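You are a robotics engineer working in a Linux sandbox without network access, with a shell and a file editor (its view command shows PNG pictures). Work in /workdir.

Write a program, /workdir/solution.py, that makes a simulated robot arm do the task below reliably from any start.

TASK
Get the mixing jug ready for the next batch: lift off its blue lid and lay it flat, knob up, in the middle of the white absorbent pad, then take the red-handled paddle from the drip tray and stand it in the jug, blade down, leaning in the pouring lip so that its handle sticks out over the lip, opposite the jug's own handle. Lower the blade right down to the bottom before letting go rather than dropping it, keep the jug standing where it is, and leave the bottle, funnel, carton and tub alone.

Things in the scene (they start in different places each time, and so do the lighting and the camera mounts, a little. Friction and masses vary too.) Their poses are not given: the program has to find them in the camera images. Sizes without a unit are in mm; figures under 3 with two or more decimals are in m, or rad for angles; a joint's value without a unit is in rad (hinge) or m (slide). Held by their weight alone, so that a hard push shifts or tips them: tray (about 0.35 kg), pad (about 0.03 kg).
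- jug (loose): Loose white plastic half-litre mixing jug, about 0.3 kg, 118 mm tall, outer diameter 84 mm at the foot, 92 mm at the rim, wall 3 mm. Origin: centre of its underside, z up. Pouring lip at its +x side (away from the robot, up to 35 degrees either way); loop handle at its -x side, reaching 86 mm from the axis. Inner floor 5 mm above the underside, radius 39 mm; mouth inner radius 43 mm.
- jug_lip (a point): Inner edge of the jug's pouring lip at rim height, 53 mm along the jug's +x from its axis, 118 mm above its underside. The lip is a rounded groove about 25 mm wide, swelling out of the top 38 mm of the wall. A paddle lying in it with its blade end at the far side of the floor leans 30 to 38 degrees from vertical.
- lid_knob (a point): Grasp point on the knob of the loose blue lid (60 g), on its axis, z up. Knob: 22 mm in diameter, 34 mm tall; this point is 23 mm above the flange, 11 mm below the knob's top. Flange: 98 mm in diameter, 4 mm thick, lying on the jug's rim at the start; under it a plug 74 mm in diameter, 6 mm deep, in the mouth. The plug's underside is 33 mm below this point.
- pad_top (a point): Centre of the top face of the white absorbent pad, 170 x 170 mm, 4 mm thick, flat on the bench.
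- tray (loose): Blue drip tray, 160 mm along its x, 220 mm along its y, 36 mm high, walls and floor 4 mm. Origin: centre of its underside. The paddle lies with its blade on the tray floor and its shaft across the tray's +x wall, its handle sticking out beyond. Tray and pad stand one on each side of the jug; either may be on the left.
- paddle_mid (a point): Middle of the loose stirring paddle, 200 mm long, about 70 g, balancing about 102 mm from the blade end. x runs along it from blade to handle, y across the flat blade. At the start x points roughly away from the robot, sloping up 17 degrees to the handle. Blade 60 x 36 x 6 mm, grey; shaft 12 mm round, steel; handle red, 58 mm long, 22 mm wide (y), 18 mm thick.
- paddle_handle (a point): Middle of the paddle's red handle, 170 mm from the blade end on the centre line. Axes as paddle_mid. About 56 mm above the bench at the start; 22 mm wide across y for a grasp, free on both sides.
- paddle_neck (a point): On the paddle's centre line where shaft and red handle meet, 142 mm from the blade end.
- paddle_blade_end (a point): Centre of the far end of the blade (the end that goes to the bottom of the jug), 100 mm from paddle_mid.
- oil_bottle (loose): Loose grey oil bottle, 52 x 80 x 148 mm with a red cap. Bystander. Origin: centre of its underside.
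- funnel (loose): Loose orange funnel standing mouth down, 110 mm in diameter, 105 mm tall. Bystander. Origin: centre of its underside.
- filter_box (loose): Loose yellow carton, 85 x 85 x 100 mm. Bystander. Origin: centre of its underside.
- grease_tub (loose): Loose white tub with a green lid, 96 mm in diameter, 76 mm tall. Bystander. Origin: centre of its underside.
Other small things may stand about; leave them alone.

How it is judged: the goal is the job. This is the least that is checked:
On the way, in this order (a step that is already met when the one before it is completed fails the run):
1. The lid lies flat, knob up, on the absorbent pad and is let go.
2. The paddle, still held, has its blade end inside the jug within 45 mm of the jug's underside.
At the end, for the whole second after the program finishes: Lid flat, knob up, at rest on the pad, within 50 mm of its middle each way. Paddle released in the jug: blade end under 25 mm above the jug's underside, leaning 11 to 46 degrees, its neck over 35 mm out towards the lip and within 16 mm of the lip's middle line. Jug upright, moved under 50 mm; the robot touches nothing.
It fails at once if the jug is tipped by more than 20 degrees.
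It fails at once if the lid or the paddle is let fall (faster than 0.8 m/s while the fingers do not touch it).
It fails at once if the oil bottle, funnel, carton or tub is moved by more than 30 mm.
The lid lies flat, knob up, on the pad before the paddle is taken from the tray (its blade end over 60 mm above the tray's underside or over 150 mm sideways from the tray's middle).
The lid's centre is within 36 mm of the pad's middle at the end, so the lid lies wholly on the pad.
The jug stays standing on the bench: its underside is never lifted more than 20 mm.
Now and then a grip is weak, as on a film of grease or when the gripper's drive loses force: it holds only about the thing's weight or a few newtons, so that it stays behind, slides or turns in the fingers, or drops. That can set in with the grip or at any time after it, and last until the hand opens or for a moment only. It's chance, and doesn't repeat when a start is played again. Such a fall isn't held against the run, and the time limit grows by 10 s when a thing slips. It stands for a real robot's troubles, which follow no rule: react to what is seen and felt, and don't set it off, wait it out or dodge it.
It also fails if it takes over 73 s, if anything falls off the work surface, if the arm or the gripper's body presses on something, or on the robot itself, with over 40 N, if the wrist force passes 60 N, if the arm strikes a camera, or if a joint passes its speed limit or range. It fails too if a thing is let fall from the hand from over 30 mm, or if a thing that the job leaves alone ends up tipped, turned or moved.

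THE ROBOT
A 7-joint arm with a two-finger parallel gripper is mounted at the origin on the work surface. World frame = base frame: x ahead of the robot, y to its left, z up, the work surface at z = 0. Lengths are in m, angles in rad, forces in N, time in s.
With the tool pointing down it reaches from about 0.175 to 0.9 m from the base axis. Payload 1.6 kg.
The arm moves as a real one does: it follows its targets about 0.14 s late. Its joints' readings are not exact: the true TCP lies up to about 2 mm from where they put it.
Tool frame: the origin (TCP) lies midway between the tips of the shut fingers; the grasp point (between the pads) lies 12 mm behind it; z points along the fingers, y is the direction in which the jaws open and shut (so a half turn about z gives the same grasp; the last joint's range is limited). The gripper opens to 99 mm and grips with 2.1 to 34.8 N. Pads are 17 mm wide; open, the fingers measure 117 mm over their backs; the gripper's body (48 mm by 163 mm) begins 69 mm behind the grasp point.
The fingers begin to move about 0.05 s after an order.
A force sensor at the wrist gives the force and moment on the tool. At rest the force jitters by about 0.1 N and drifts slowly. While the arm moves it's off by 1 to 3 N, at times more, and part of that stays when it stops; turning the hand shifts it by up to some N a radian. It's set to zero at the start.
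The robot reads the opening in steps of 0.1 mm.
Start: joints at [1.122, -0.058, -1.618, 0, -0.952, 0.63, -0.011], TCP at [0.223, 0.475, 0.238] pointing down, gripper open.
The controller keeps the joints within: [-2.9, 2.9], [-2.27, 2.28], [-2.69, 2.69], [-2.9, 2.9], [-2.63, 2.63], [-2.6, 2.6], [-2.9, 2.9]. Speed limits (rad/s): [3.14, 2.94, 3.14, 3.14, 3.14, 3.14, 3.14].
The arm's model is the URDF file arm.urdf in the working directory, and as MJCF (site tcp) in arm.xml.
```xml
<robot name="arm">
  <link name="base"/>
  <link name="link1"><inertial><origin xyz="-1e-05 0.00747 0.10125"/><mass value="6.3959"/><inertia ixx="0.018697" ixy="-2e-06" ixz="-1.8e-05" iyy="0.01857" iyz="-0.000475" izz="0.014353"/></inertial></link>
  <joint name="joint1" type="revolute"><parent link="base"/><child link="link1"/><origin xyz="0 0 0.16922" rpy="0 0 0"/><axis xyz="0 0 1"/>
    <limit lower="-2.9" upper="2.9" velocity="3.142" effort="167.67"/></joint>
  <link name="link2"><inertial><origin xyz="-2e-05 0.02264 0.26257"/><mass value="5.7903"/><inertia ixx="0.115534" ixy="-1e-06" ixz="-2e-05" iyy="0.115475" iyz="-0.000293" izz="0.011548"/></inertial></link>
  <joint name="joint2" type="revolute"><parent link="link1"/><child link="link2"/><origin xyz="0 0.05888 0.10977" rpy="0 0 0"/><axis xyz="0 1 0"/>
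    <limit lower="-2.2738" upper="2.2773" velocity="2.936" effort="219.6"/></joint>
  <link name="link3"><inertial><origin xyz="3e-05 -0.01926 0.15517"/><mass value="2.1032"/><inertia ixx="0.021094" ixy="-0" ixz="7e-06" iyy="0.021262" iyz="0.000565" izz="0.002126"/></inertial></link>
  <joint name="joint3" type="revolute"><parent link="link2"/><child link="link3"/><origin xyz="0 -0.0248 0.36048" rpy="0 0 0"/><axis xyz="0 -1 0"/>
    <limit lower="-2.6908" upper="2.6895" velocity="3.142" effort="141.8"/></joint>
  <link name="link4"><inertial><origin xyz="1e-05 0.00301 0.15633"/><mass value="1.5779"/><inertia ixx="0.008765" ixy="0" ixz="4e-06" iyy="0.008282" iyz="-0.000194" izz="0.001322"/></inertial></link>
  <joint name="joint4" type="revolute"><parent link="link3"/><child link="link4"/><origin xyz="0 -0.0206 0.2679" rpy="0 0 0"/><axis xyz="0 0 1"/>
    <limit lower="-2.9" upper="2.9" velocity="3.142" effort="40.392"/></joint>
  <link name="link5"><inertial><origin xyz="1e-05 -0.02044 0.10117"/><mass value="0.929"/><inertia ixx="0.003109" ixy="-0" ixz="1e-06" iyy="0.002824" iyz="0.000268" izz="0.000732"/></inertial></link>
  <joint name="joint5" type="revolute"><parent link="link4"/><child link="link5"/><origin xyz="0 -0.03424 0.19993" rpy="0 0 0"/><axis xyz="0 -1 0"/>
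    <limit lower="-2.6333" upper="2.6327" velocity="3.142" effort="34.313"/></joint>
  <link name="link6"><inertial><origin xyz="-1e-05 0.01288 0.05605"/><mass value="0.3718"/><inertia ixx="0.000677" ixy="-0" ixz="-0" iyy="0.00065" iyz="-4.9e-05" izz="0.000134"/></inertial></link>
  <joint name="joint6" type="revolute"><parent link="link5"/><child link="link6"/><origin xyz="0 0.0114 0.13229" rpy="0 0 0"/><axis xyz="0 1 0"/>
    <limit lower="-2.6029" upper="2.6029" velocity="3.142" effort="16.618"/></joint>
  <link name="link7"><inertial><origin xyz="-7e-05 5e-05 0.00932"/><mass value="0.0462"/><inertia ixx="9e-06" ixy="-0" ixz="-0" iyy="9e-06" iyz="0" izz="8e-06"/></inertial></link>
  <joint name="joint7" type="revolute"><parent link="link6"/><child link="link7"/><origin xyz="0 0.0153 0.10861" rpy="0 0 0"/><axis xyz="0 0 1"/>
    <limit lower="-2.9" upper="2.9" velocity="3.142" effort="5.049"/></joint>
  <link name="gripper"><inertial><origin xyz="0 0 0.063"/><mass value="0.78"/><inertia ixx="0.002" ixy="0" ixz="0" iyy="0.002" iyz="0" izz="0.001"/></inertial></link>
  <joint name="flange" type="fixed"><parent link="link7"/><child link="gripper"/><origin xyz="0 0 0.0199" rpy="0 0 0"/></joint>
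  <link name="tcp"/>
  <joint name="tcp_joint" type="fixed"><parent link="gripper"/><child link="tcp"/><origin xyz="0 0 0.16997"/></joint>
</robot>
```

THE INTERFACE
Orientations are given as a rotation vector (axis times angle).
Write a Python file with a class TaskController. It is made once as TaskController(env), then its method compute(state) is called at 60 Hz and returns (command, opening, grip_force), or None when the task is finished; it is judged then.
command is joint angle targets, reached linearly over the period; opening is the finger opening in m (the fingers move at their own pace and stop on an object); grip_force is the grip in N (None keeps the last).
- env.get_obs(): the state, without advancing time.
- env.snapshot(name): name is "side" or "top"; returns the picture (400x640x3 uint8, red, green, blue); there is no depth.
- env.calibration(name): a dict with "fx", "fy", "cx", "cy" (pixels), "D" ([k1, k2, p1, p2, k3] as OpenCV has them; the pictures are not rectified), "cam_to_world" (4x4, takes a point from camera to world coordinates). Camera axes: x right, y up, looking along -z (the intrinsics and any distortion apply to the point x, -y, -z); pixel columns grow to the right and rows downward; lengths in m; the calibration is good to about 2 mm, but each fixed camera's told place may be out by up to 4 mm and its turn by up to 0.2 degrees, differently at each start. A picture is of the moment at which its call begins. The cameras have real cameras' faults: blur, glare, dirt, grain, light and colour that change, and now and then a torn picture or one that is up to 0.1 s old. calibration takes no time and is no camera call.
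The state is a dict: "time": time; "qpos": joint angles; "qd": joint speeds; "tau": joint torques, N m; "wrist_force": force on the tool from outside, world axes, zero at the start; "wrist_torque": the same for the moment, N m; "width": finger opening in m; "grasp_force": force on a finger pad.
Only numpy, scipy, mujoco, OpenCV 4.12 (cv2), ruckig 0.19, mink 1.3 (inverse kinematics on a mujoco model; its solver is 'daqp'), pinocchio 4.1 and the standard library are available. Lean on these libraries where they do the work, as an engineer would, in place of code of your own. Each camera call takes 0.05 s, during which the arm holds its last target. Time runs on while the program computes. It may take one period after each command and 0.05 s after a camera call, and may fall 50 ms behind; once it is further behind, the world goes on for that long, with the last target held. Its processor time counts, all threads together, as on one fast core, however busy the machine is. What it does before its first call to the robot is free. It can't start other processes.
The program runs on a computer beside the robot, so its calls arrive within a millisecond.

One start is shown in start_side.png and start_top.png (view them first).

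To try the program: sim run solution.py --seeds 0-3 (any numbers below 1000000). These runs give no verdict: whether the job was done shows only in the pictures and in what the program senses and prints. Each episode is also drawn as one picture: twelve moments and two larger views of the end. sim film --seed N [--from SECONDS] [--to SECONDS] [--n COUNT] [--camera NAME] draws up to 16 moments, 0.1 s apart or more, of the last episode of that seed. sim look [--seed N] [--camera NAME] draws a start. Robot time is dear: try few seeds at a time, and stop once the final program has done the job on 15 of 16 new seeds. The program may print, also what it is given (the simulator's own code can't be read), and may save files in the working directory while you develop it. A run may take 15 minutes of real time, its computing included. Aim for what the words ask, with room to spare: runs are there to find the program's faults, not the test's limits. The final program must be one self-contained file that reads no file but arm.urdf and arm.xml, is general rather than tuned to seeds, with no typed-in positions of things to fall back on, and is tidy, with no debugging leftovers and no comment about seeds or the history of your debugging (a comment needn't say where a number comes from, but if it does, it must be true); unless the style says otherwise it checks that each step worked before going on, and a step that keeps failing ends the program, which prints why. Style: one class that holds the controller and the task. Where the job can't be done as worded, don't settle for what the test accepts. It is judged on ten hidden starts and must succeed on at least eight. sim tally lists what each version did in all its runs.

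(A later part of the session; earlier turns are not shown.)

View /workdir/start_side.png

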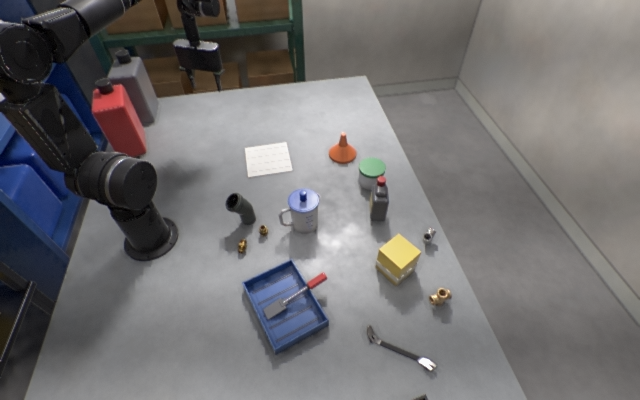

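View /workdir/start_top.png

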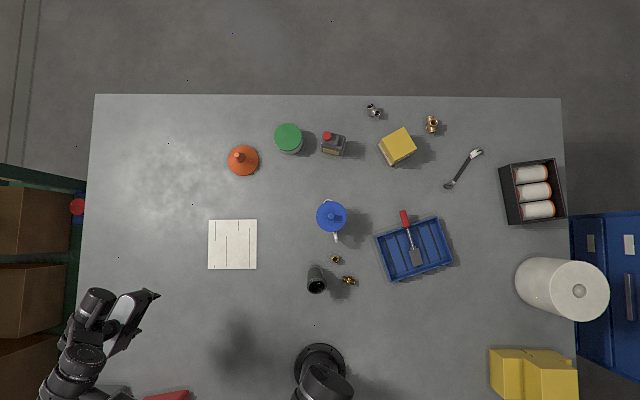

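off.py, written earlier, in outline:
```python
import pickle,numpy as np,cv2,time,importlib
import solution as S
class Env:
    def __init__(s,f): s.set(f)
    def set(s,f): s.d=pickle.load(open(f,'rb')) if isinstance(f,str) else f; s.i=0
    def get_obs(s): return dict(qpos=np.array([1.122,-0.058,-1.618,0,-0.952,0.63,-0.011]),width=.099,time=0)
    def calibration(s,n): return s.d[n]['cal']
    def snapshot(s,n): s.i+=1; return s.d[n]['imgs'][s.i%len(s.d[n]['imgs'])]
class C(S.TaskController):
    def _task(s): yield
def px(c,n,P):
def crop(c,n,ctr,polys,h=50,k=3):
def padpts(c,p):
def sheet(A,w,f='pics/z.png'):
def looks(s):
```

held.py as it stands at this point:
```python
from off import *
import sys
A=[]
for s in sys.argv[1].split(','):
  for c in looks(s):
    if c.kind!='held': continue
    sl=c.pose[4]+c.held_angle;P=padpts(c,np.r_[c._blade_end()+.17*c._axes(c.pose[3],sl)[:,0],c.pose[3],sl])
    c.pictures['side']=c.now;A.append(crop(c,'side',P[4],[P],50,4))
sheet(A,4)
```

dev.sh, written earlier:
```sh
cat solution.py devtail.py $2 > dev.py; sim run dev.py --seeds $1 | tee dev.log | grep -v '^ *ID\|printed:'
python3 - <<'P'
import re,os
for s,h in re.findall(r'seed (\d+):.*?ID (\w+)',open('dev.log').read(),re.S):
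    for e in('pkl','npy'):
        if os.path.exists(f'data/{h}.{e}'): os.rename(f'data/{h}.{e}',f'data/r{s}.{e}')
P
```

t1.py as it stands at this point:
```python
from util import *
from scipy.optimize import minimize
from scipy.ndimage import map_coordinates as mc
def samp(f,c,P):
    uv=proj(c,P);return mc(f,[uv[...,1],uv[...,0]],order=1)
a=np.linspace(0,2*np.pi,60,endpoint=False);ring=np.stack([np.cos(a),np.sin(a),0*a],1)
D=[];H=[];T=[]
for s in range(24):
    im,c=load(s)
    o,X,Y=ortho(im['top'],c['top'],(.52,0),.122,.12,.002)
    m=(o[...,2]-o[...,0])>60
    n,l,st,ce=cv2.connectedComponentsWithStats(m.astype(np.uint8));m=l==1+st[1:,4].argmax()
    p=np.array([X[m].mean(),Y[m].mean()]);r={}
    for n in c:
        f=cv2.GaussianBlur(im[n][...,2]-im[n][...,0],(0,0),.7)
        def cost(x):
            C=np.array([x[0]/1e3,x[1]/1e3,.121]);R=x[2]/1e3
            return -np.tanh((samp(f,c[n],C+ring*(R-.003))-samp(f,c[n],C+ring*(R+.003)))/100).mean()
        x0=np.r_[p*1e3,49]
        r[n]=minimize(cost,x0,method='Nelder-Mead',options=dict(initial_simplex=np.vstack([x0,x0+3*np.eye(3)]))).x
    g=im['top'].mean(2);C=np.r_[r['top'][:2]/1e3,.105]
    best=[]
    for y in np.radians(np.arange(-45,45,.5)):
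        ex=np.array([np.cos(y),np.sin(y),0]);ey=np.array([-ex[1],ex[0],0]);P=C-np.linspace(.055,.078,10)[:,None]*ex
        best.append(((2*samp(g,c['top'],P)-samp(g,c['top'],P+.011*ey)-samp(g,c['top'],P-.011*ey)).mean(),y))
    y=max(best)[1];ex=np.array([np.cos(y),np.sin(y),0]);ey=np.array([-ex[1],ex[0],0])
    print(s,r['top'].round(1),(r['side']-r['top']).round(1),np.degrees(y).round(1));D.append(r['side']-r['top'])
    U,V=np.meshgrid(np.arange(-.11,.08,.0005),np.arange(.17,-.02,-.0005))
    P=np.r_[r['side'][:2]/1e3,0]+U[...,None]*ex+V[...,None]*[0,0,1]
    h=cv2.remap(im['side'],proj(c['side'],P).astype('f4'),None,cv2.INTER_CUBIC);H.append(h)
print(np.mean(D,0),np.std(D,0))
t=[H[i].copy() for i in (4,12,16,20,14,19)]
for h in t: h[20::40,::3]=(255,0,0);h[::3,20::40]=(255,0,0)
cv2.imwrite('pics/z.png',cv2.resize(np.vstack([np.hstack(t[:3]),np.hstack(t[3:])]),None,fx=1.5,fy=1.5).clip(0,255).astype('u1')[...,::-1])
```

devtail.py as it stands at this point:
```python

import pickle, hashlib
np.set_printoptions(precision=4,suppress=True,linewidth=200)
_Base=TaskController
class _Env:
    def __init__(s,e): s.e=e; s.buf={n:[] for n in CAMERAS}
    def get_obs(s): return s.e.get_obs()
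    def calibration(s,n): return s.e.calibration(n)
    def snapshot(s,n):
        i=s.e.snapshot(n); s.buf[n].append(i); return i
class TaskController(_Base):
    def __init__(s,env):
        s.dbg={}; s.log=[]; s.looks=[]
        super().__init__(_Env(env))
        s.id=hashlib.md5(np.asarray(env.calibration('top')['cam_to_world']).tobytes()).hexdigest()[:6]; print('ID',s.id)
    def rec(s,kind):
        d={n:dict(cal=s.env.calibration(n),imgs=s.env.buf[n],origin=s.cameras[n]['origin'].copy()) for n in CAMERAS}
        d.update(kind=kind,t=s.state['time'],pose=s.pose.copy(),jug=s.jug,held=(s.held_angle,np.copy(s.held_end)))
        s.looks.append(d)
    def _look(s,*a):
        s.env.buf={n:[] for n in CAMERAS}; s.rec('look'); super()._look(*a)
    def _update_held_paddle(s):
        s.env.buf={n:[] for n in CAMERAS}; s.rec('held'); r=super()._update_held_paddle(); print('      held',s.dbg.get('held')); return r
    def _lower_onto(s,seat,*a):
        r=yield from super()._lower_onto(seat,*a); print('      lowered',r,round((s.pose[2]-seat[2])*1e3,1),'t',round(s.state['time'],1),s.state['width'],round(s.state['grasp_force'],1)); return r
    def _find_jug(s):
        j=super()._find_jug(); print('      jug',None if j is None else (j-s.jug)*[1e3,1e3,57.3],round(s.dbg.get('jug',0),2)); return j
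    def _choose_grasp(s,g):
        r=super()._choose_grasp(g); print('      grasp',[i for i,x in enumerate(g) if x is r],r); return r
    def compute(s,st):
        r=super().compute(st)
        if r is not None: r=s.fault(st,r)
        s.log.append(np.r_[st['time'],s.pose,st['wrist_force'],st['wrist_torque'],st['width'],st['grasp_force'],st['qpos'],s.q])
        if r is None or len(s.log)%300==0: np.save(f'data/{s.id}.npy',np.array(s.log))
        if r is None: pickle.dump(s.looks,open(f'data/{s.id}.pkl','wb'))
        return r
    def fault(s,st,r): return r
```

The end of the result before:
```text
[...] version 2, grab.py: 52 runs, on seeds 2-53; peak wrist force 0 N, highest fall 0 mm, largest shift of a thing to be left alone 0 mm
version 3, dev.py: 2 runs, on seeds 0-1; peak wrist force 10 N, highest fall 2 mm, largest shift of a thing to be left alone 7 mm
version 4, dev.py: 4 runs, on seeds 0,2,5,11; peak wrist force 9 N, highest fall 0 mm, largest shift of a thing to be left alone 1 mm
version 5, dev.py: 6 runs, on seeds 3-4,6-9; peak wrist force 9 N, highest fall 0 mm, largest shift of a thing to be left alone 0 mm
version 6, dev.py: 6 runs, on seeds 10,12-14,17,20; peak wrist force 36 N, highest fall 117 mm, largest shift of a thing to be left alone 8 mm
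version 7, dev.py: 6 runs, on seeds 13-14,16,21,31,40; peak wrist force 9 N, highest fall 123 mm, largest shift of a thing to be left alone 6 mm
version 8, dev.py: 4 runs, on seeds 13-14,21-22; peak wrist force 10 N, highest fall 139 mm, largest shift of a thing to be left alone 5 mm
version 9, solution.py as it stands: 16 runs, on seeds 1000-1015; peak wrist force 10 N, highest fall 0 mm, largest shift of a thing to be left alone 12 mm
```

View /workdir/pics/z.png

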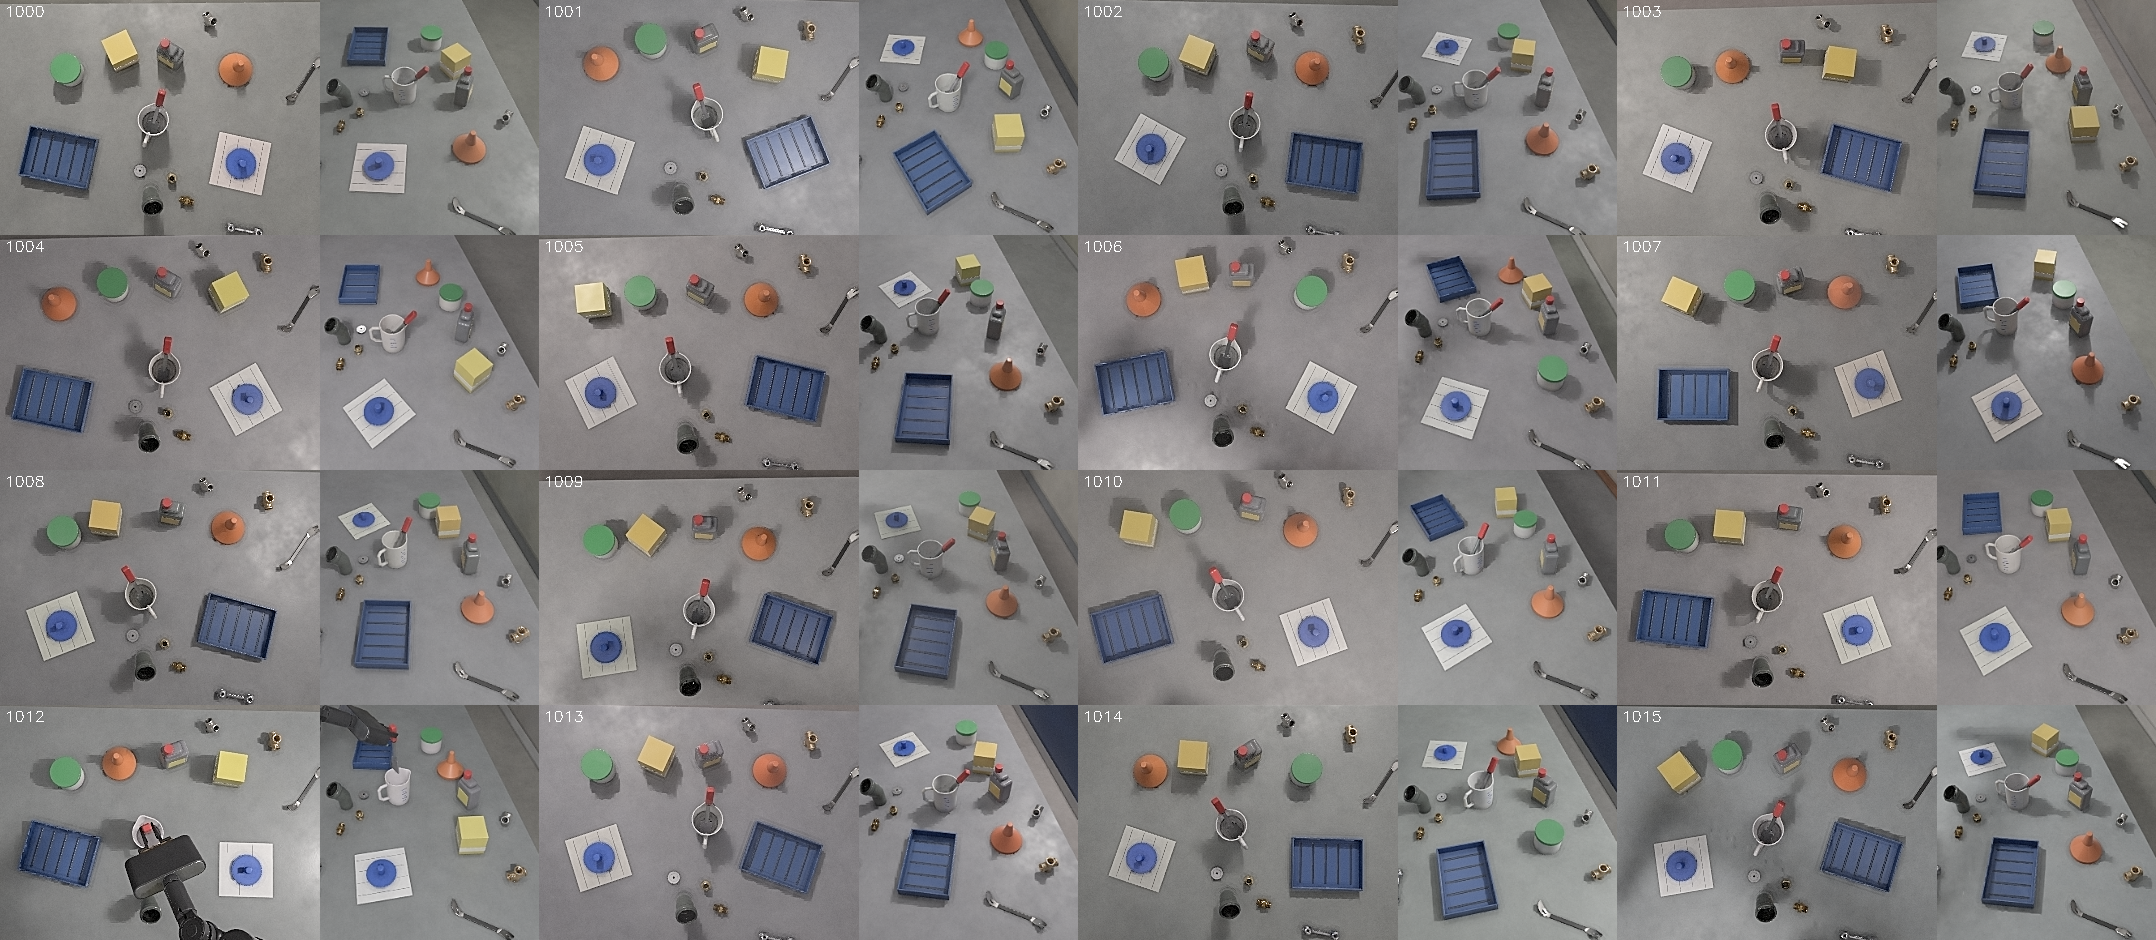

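```bash
cd /workdir; sim film --seed 1012 --from 21 --to 29 --n 12 --camera side; sim film --seed 1011 --from 20.5 --to 23.5 --n 8 --camera side; ls -t pics | head -3
python3 - <<'E'
import cv2,glob,numpy as np,os
A=[]
for s in range(1000,1016):
    im=cv2.imread(min(glob.glob(f'pics/film_*_{s}.png'),key=os.path.getmtime))
    a,b=[cv2.cvtColor(x[55:205,85:235],cv2.COLOR_BGR2GRAY) for x in (im[:225,:300],im[450:675,900:1200])]
    t=cv2.resize(np.dstack([b,b,a]),None,fx=3,fy=3,interpolation=cv2.INTER_CUBIC);cv2.putText(t,str(s),(4,16),0,.6,(255,255,255));A.append(t)
cv2.imwrite('pics/z.png',np.vstack([np.hstack(A[i:i+4]) for i in range(0,16,4)]))
f=[max(glob.glob(f'pics/*{s}*.png'),key=os.path.getmtime) for s in (1012,1011)];I=[cv2.imread(x) for x in f];w=I[0].shape[1]
cv2.imwrite('pics/z2.png',np.vstack([cv2.resize(i,(w,i.shape[0]*w//i.shape[1])) for i in I]))
E
grep -n "dbg\|seed\|pickle\|open(" solution.py
```

View /workdir/pics/z.png

View /workdir/pics/z2.png

```text
picture: /workdir/pics/part_0_1012.png
picture: /workdir/pics/part_1_1011.png
part_1_1011.png
part_0_1012.png
z.png
```

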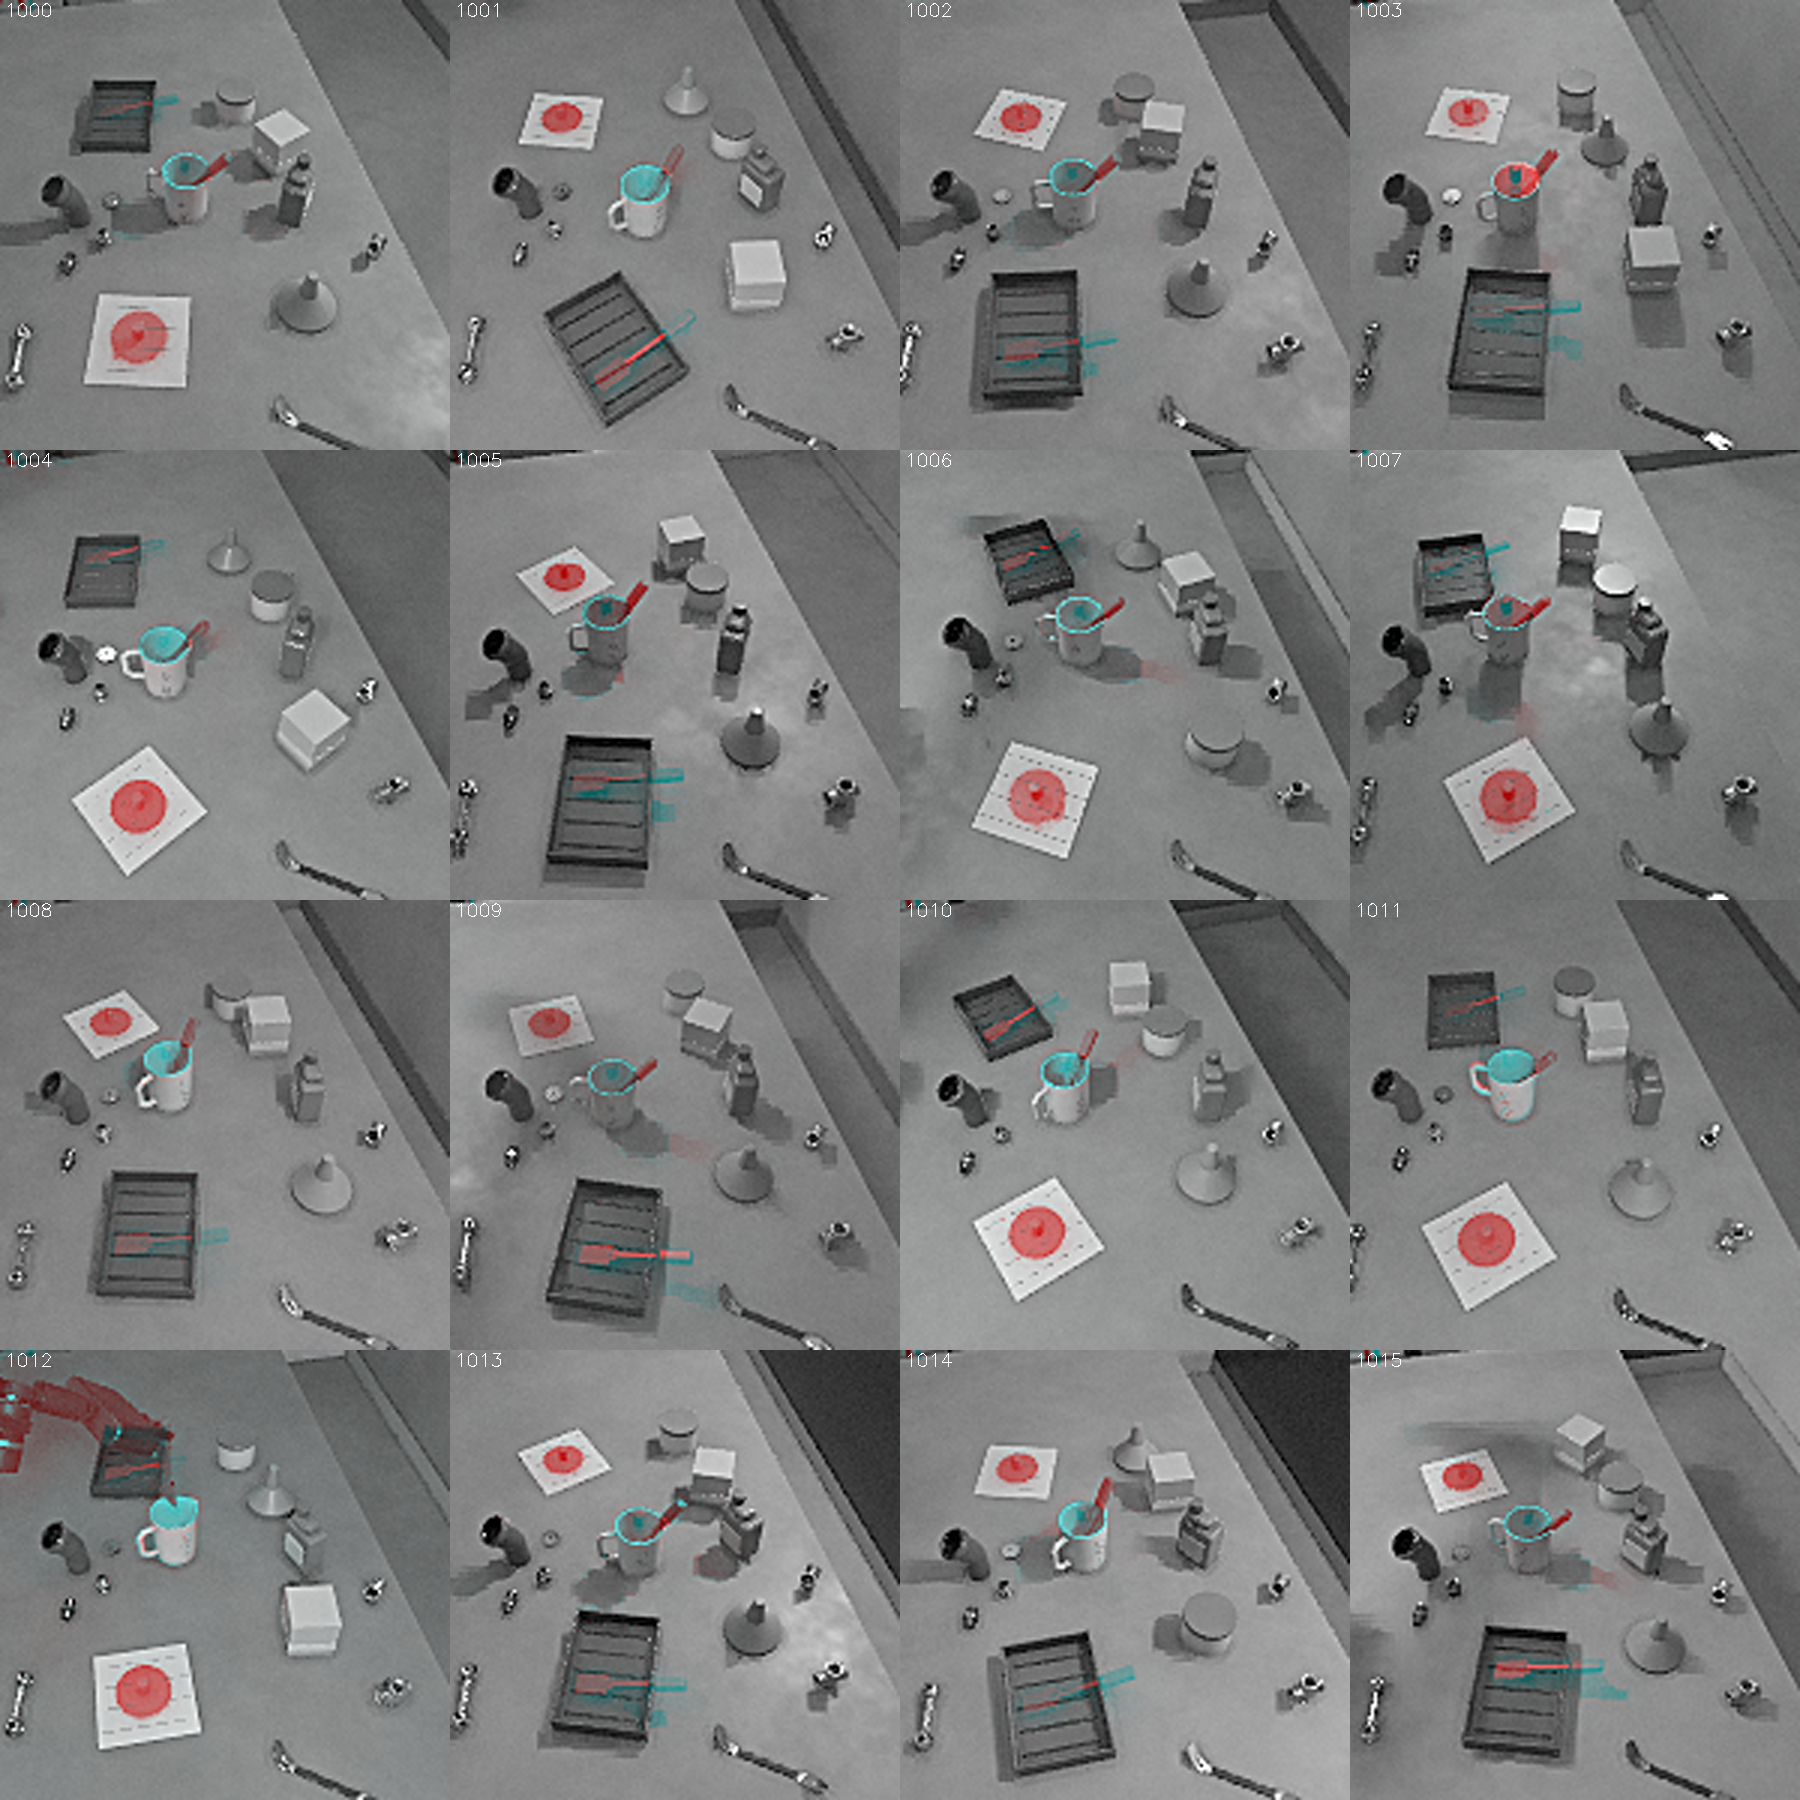

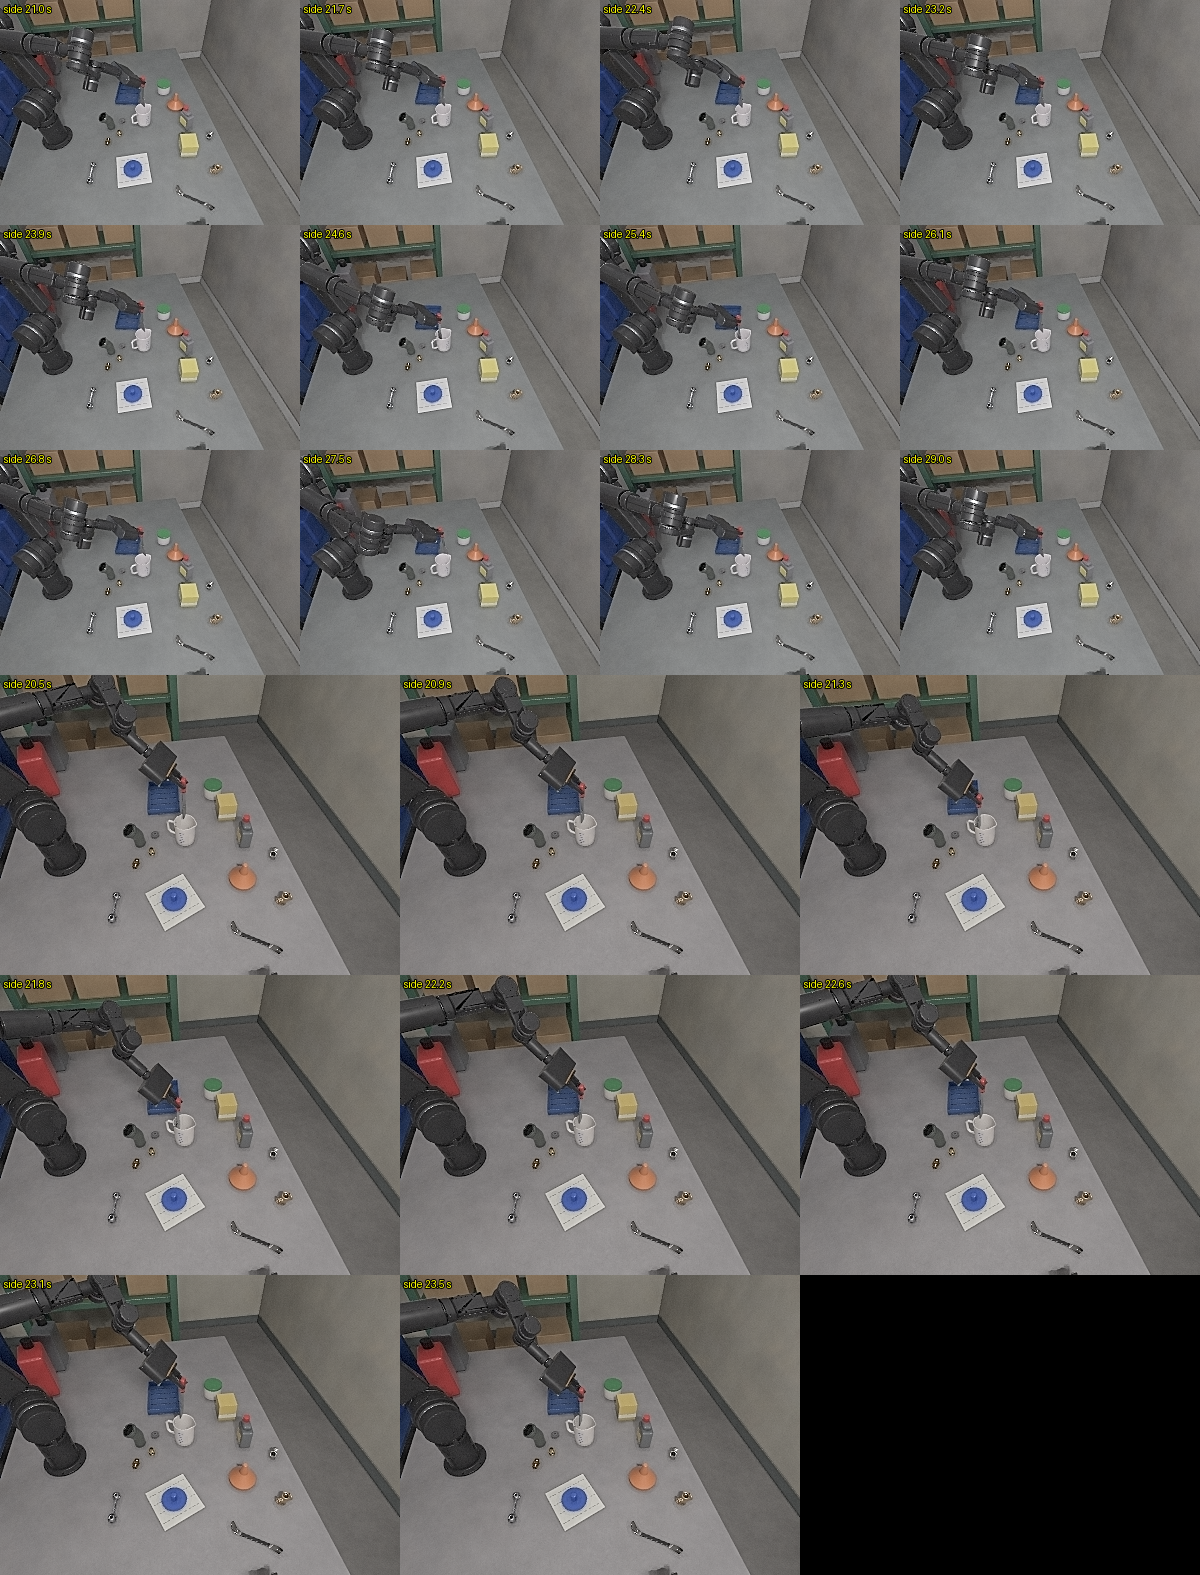

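```bash
cd /workdir; cp solution.py v9.py; sed -i "s/s.rec('held'); r=super()._update_held_paddle(); print('      held',s.dbg.get('held'))/s.rec('held'); a,e=s.held_angle,s._blade_end(); r=super()._update_held_paddle(); print('      held',round((s.held_angle-a)*57.3,1),round(((s._blade_end()-e)@s._axes(s.pose[3]))[0]*1e3,1))/" devtail.py; bash dev.sh 1011,1012 | grep -v "lid\|drawn"; cat > held.py <<'E'
from off import *
import sys
A=[]
for s in sys.argv[1].split(','):
  for c in [c for c in looks(s) if c.kind=='held'][:3]:
    sl=c.pose[4]+c.held_angle;P=padpts(c,np.r_[c._blade_end()+.17*c._axes(c.pose[3],sl)[:,0],c.pose[3],sl]);bg=c.pictures['side']
    for im in (c.now,1+2*np.log((c.now+.05)/(bg+.05))):
        c.pictures['side']=im;A.append(crop(c,'side',P[4],[P],40,4))
sheet(A,6)
E
python3 held.py 1011,1012,11,12,16,8,31
```

View /workdir/pics/z.png

```text
seed 1011: ran (35.17 s, 2.2 s of it while the program computed)
  peaks (forces smoothed over 0.04 s; joint_speed as a share of its limit): {'wrist_N': 8.71, 'joint_speed': 0.52}
          grasp [0] [0.5257 0.0059 0.142  0.0113 0.    ]
    [ 4.0 s] the grip is weak: taking hold again
          lowered True -0.1 t 10.0 0.02145 22.0
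          jug [ -0.2681  -1.2408 -27.1669] 0
          grasp [0] [ 0.5814  0.2804  0.0564 -0.1102 -0.4189]
          held 2.9 12.1
          lowered False 45.3 t 22.7 0.02189 22.0
    [22.7 s] the blade was not felt to reach the jug's floor
          held -1.2 -2.7
          lowered True 5.0 t 26.8 0.02189 22.0
          jug [-3.4348 -0.738  -1.1482] 0
    [32.3 s] paddle's handle: 66 mm out, 0 mm off the lip's line, 149 mm up, leaning 36 deg
    [32.3 s] done
seed 1012: ran (40.64 s, 2.86 s of it while the program computed)
  peaks (forces smoothed over 0.04 s; joint_speed as a share of its limit): {'wrist_N': 8.46, 'joint_speed': 0.57}
          grasp [0] [0.5275 0.0295 0.142  0.0558 0.    ]
          lowered True 0.1 t 8.9 0.02145 22.0
          jug [-0.4405 -1.4862 25.2114] 0
          grasp [0] [ 0.556   0.2429  0.0564 -0.2541 -0.4189]
    [21.1 s] the paddle has turned 4 deg in the fingers
          held 4.3 18.7
    [22.2 s] the paddle has turned -7 deg in the fingers
          held -6.7 -15.3
    [23.3 s] the paddle has turned -4 deg in the fingers
          held -4.5 -8.2
    [24.5 s] the paddle has turned -9 deg in the fingers
          held -8.7 -26.9
    [25.6 s] the paddle has turned 10 deg in the fingers
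          held 10.5 29.7
    [26.9 s] the paddle has turned -8 deg in the fingers
          held -8.0 -25.7
    [28.1 s] the paddle has turned 10 deg in the fingers
          held 9.6 28.3
          held -2.9 -6.8
          lowered True 5.0 t 32.6 0.02189 21.8
          jug [ 0.4193  0.0242 -0.1753] 0
    [38.0 s] paddle's handle: 66 mm out, 0 mm off the lip's line, 145 mm up, leaning 36 deg
    [38.0 s] done
2 run
```

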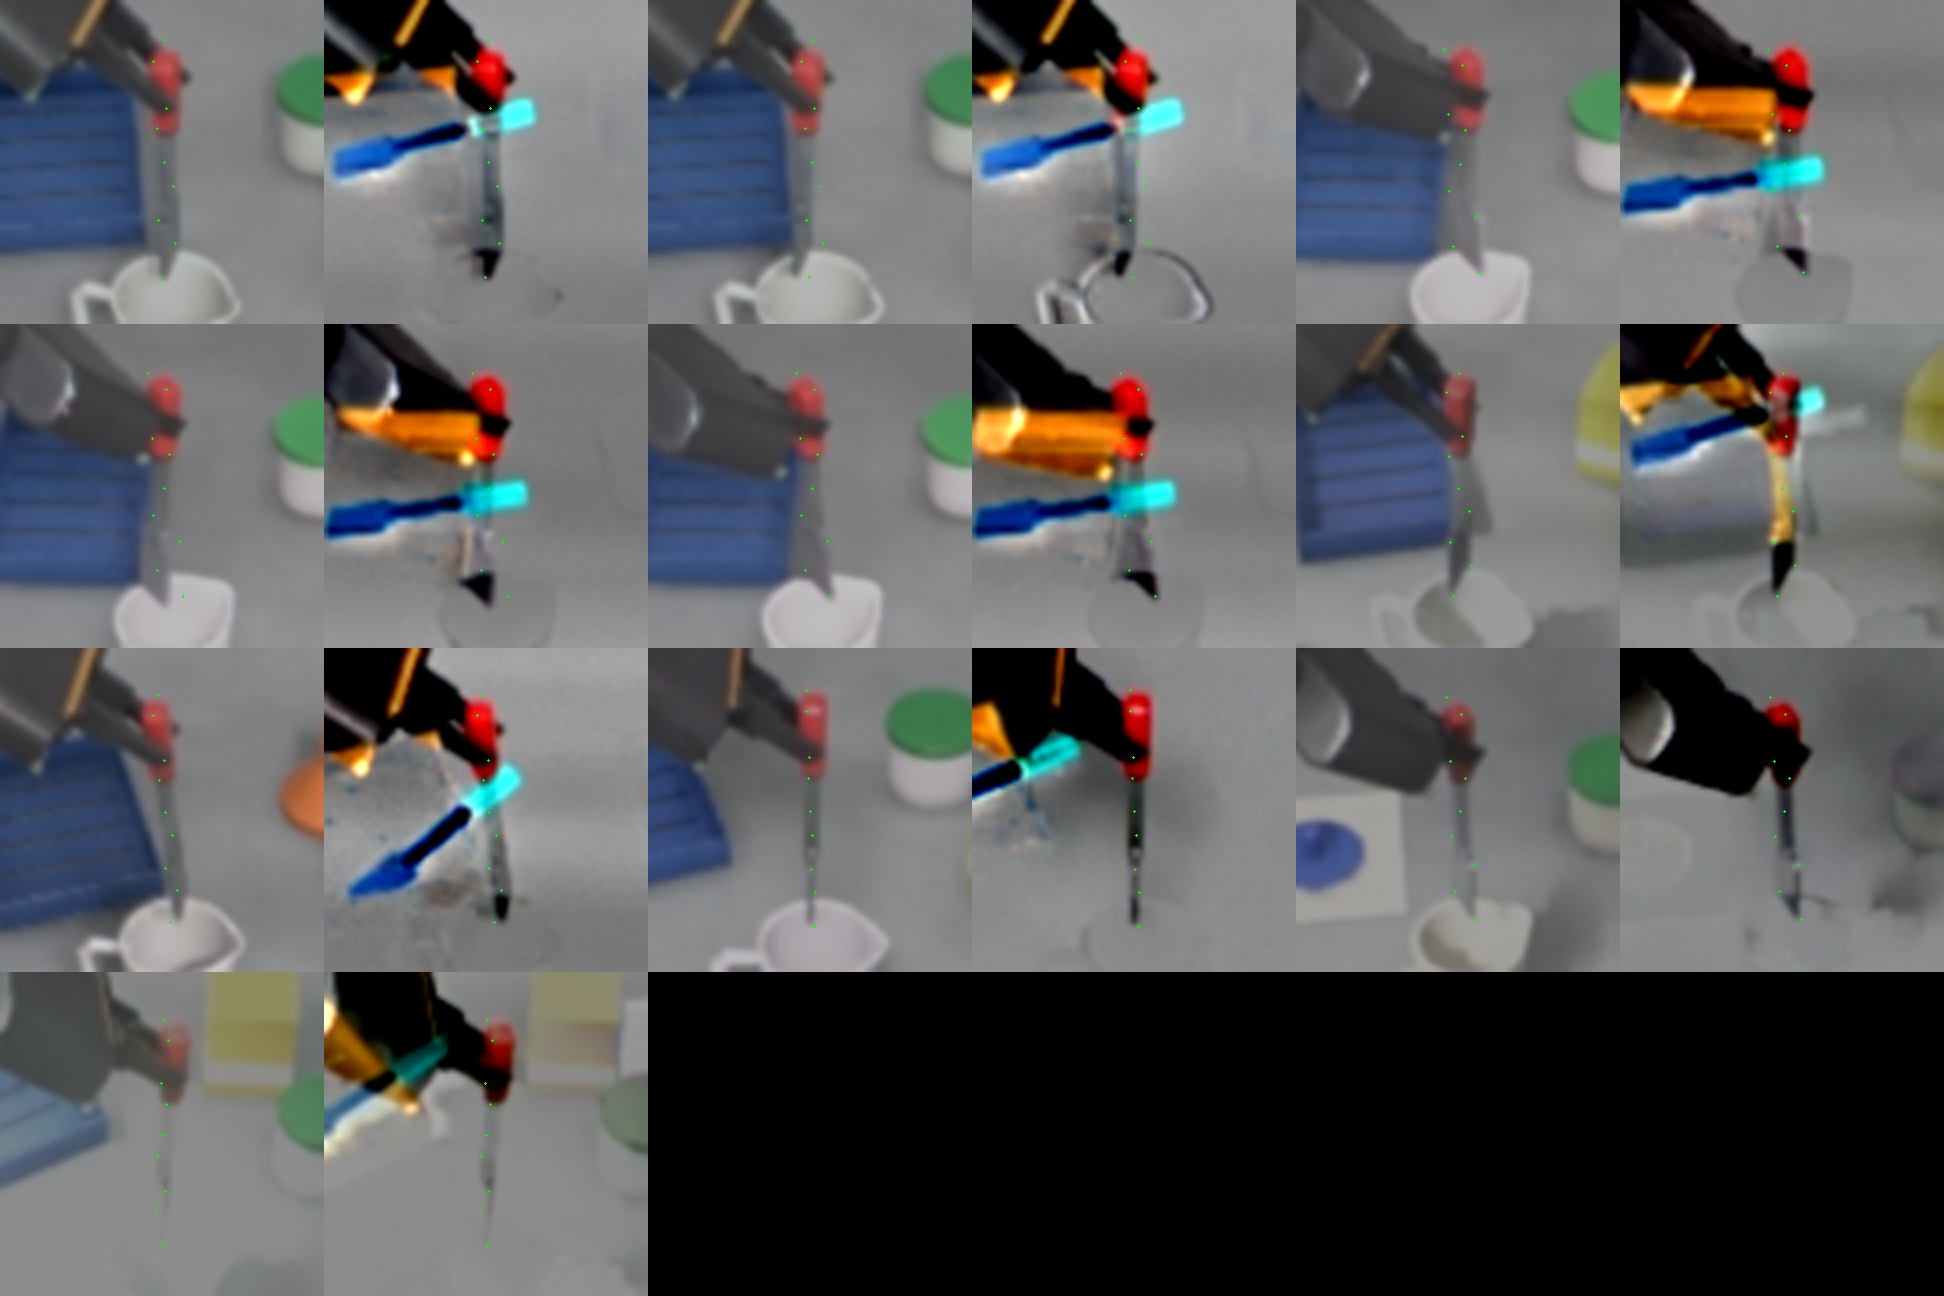

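```bash
cd /workdir; cat > est.py <<'E'
from off import *
DEG=S.DEG
for s in (1011,1012,0,2,3,4,5,6,7,8,9,10,11,12,13,14,16,17,20,21,22,31,40):
  G=np.load(f'data/r{s}.npy')
  for c in [c for c in looks(s) if c.kind=='held']:
    c.state['width']=G[np.abs(G[:,0]-c.t).argmin(),12]
    now=c.now;diff=now-c.pictures['side'];red=c._redness(now)
    yaw,slope=c.pose[3],c.pose[4]+c.held_angle;handle=c._blade_end()+.17*c._axes(yaw,slope)[:,0]
    along=np.linspace(-.168,-.04,27)
    def parts(sl,sh):
        R=c._axes(yaw,sl);O=handle+sh[:,None]*R[:,:,2];ax=R[:,None,:,0]
        P=c._placed(np.outer(along,[1,0,0]),O,R);si=np.abs((P-c.cameras['side']['origin'])@R)[...,1:]
        off=np.where(along<-.11,si@c._blade_half_section()/np.linalg.norm(si,axis=-1),.006)[...,None]+.002
        a,b=[np.linalg.norm(c._ridge('side',i,P,ax,off),axis=-1).min(0) for i in(now,diff)]
        H=c._placed(np.outer(np.linspace(-.036,.036,15),[1,0,0]),O,R)
        h=np.min(c._ridge('side',red,H,ax,.009),0);h=(h/(.25+abs(h))).mean(1)
        return np.tanh(np.minimum(a,b)/.3).mean(1),(b/(.15+b)).mean(1),h
    out=[]
    for w in ((1,0,0),(0,1,0),(0,1,1),(.5,.5,1)):
        f=lambda *p:np.dot(w,parts(*p));lo,hi=slope-25*DEG,170*DEG
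        x,q=c._fit(f,[(lo+hi)/2,0],[(hi-lo)/2,.012],population=150);q0=c._fit(f,[slope,0],[3*DEG,.008])[1]
        out.append('%6.1f %5.1f %.2f %.2f'%((x[0]-slope)/DEG,x[1]*1e3,q,q0))
    print('%5d held %5.1f |'%(s,c.held_angle/DEG),' | '.join(out))
E
python3 est.py
```

```text
 1011 held  40.9 |    1.7  -5.7 0.36 0.36 |    4.3   6.1 0.48 0.48 |   -2.2  -4.1 0.82 0.82 |    2.4  -4.6 0.74 0.74
 1011 held  43.9 |    1.2  11.8 0.43 0.40 |   -0.5   9.4 0.49 0.49 |   -0.8  -0.1 0.83 0.82 |   -0.8  -0.1 0.79 0.79
 1012 held  40.9 |    3.2  -7.7 0.28 0.28 |    2.9  -8.3 0.37 0.35 |    0.6 -11.0 0.66 0.53 |   -2.4 -11.2 0.61 0.48
 1012 held  45.2 |   -7.2  -6.6 0.39 0.34 |   -7.5  -7.0 0.46 0.42 |   -6.4  -5.2 0.78 0.68 |   -6.4  -5.2 0.75 0.63
 1012 held  38.5 |   -5.1  -6.7 0.38 0.37 |   -3.8  -5.6 0.49 0.48 |   -1.1  -0.8 0.81 0.81 |   -1.2  -0.8 0.74 0.74
 1012 held  34.1 |   -8.5   1.3 0.31 0.31 |   -0.7  -2.8 0.44 0.44 |    3.5   3.9 0.72 0.72 |    4.1   3.8 0.66 0.64
 1012 held  25.4 |   10.7   1.5 0.39 0.18 |   10.4   1.1 0.50 0.32 |   11.7   2.8 0.79 0.30 |   11.7   2.8 0.73 0.24
 1012 held  35.9 |    2.4   2.0 0.35 0.35 |   -1.9  -4.6 0.48 0.48 |    1.8   2.2 0.75 0.75 |    2.1   2.2 0.70 0.70
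 1012 held  27.9 |   11.4  -5.9 0.37 0.23 |    8.7  -1.3 0.48 0.35 |    9.4  -0.5 0.80 0.38 |    9.4  -0.5 0.73 0.32
 1012 held  37.5 |   -7.0 -12.0 0.34 0.33 |   -4.9 -10.7 0.49 0.47 |   -0.2   0.4 0.77 0.77 |   -0.2   0.4 0.68 0.68
    0 held  40.9 |   -2.0  -6.2 0.99 0.99 |   -2.1  -6.2 0.85 0.85 |   -1.7  -5.6 1.22 1.22 |   -1.6  -5.6 1.29 1.29
    2 held  40.9 |    2.8  -4.6 1.00 1.00 |    3.4  -3.6 0.88 0.88 |    3.9  -2.9 1.10 1.09 |    3.9  -2.9 1.16 1.15
    3 held  40.9 |   -0.4  -1.7 1.00 1.00 |   -0.6  -1.8 0.87 0.87 |   -0.8  -2.2 1.10 1.10 |   -0.8  -2.2 1.17 1.16
    4 held  40.9 |   -2.0  -3.1 0.74 0.74 |   -1.9  -3.1 0.67 0.67 |    0.2  -0.7 0.95 0.95 |   -0.0  -0.6 0.97 0.97
    5 held  40.9 |   -2.1  -3.8 0.94 0.94 |   -2.4  -4.8 0.78 0.78 |   -2.6  -5.3 1.10 1.10 |   -2.6  -5.2 1.17 1.17
    6 held  40.9 |   -1.8  -5.0 0.95 0.95 |   -1.8  -5.0 0.80 0.80 |   -2.0  -5.3 1.13 1.13 |   -2.0  -5.4 1.21 1.21
    7 held  40.9 |   -3.5  -5.9 0.95 0.95 |   -3.5  -5.9 0.79 0.79 |   -3.0  -5.4 1.04 1.04 |   -3.1  -5.4 1.12 1.12
    8 held  40.9 |   -0.8  -2.2 0.59 0.59 |   -1.0  -2.6 0.57 0.57 |   -1.0  -2.6 0.82 0.81 |   -1.0  -2.6 0.82 0.82
    9 held  40.9 |   -1.2  -6.3 0.93 0.93 |   -1.3  -6.3 0.79 0.79 |   -1.1  -5.9 0.93 0.93 |   -1.1  -5.9 1.00 1.00
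   10 held  40.9 |   -1.2  -2.6 0.97 0.97 |   -1.3  -2.7 0.82 0.82 |   -0.6  -1.3 1.09 1.09 |   -0.6  -1.2 1.17 1.17
   11 held  40.9 |    0.1   2.9 0.57 0.57 |   -1.8  -1.7 0.61 0.61 |   -2.3  -2.7 1.01 1.01 |   -2.3  -2.7 0.96 0.96
   12 held  37.0 |    1.8   1.0 0.55 0.55 |    1.1  -0.7 0.60 0.60 |    1.3  -0.6 0.97 0.97 |    1.2  -0.3 0.94 0.94
   13 held   4.6 |   -1.3  -5.3 0.90 0.90 |   -1.6  -5.0 0.82 0.82 |   -0.7  -3.0 1.24 1.24 |   -0.6  -3.2 1.26 1.26
   14 held  90.0 |    1.4   8.1 0.90 0.90 |    0.6   7.2 0.78 0.78 |    1.9   8.9 1.04 1.03 |    2.2   8.9 1.10 1.09
   16 held  40.9 |   -1.3  -1.1 0.57 0.57 |   -0.9  -0.6 0.57 0.57 |   -2.4  -3.8 0.94 0.94 |   -2.4  -3.9 0.93 0.93
   17 held  40.9 |   -1.3  -1.6 0.95 0.95 |   -1.4  -1.7 0.79 0.79 |   -0.6   0.1 1.05 1.04 |   -0.5   0.0 1.12 1.12
   20 held  40.9 |   36.5  -5.5 0.52 0.05 |   36.8  -5.2 0.61 0.13 |   35.8  -6.9 1.10 0.12 |   35.8  -6.9 1.06 0.08
   20 held  78.4 |   -0.4  -0.1 0.89 0.89 |   -0.4   0.1 0.75 0.75 |   -2.6  -4.4 0.91 0.91 |   -2.6  -4.4 0.97 0.97
   21 held   9.4 |    1.5  -5.7 0.74 0.74 |    1.0  -6.9 0.71 0.71 |    1.5  -6.0 0.90 0.90 |    1.5  -5.9 0.92 0.92
   21 held  20.1 |   -9.2  -7.7 0.81 0.65 |   -8.9  -7.1 0.77 0.59 |   -8.6  -6.7 0.89 0.66 |   -8.6  -6.9 0.91 0.63
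   21 held  21.4 |  -12.6 -12.0 0.83 0.57 |  -12.7 -12.0 0.77 0.58 |  -11.0  -9.2 0.91 0.52 |  -10.9  -9.2 0.93 0.48
   21 held  21.2 |  -10.5 -12.0 0.76 0.58 |  -11.0 -12.0 0.73 0.56 |  -11.0 -12.0 0.84 0.48 |  -10.7 -12.0 0.86 0.50
   22 held  -3.2 |   11.7  -1.6 0.95 0.55 |   12.1  -1.4 0.82 0.53 |   13.9   0.4 1.03 0.39 |   13.9   0.4 1.09 0.40
   22 held   9.3 |   -1.2  -0.8 0.97 0.97 |   -0.4  -0.1 0.85 0.84 |    1.0   2.8 1.05 1.05 |    1.2   3.2 1.11 1.11
   31 held  40.9 |    0.1  -3.1 0.35 0.35 |    0.1  -3.1 0.41 0.41 |   -1.9  -6.7 0.53 0.53 |   -1.9  -6.7 0.50 0.50
   40 held  41.0 |   -1.8  -1.6 0.99 0.99 |   -1.8  -1.4 0.85 0.85 |   -2.2  -2.5 1.11 1.11 |   -2.1  -2.5 1.18 1.18
```

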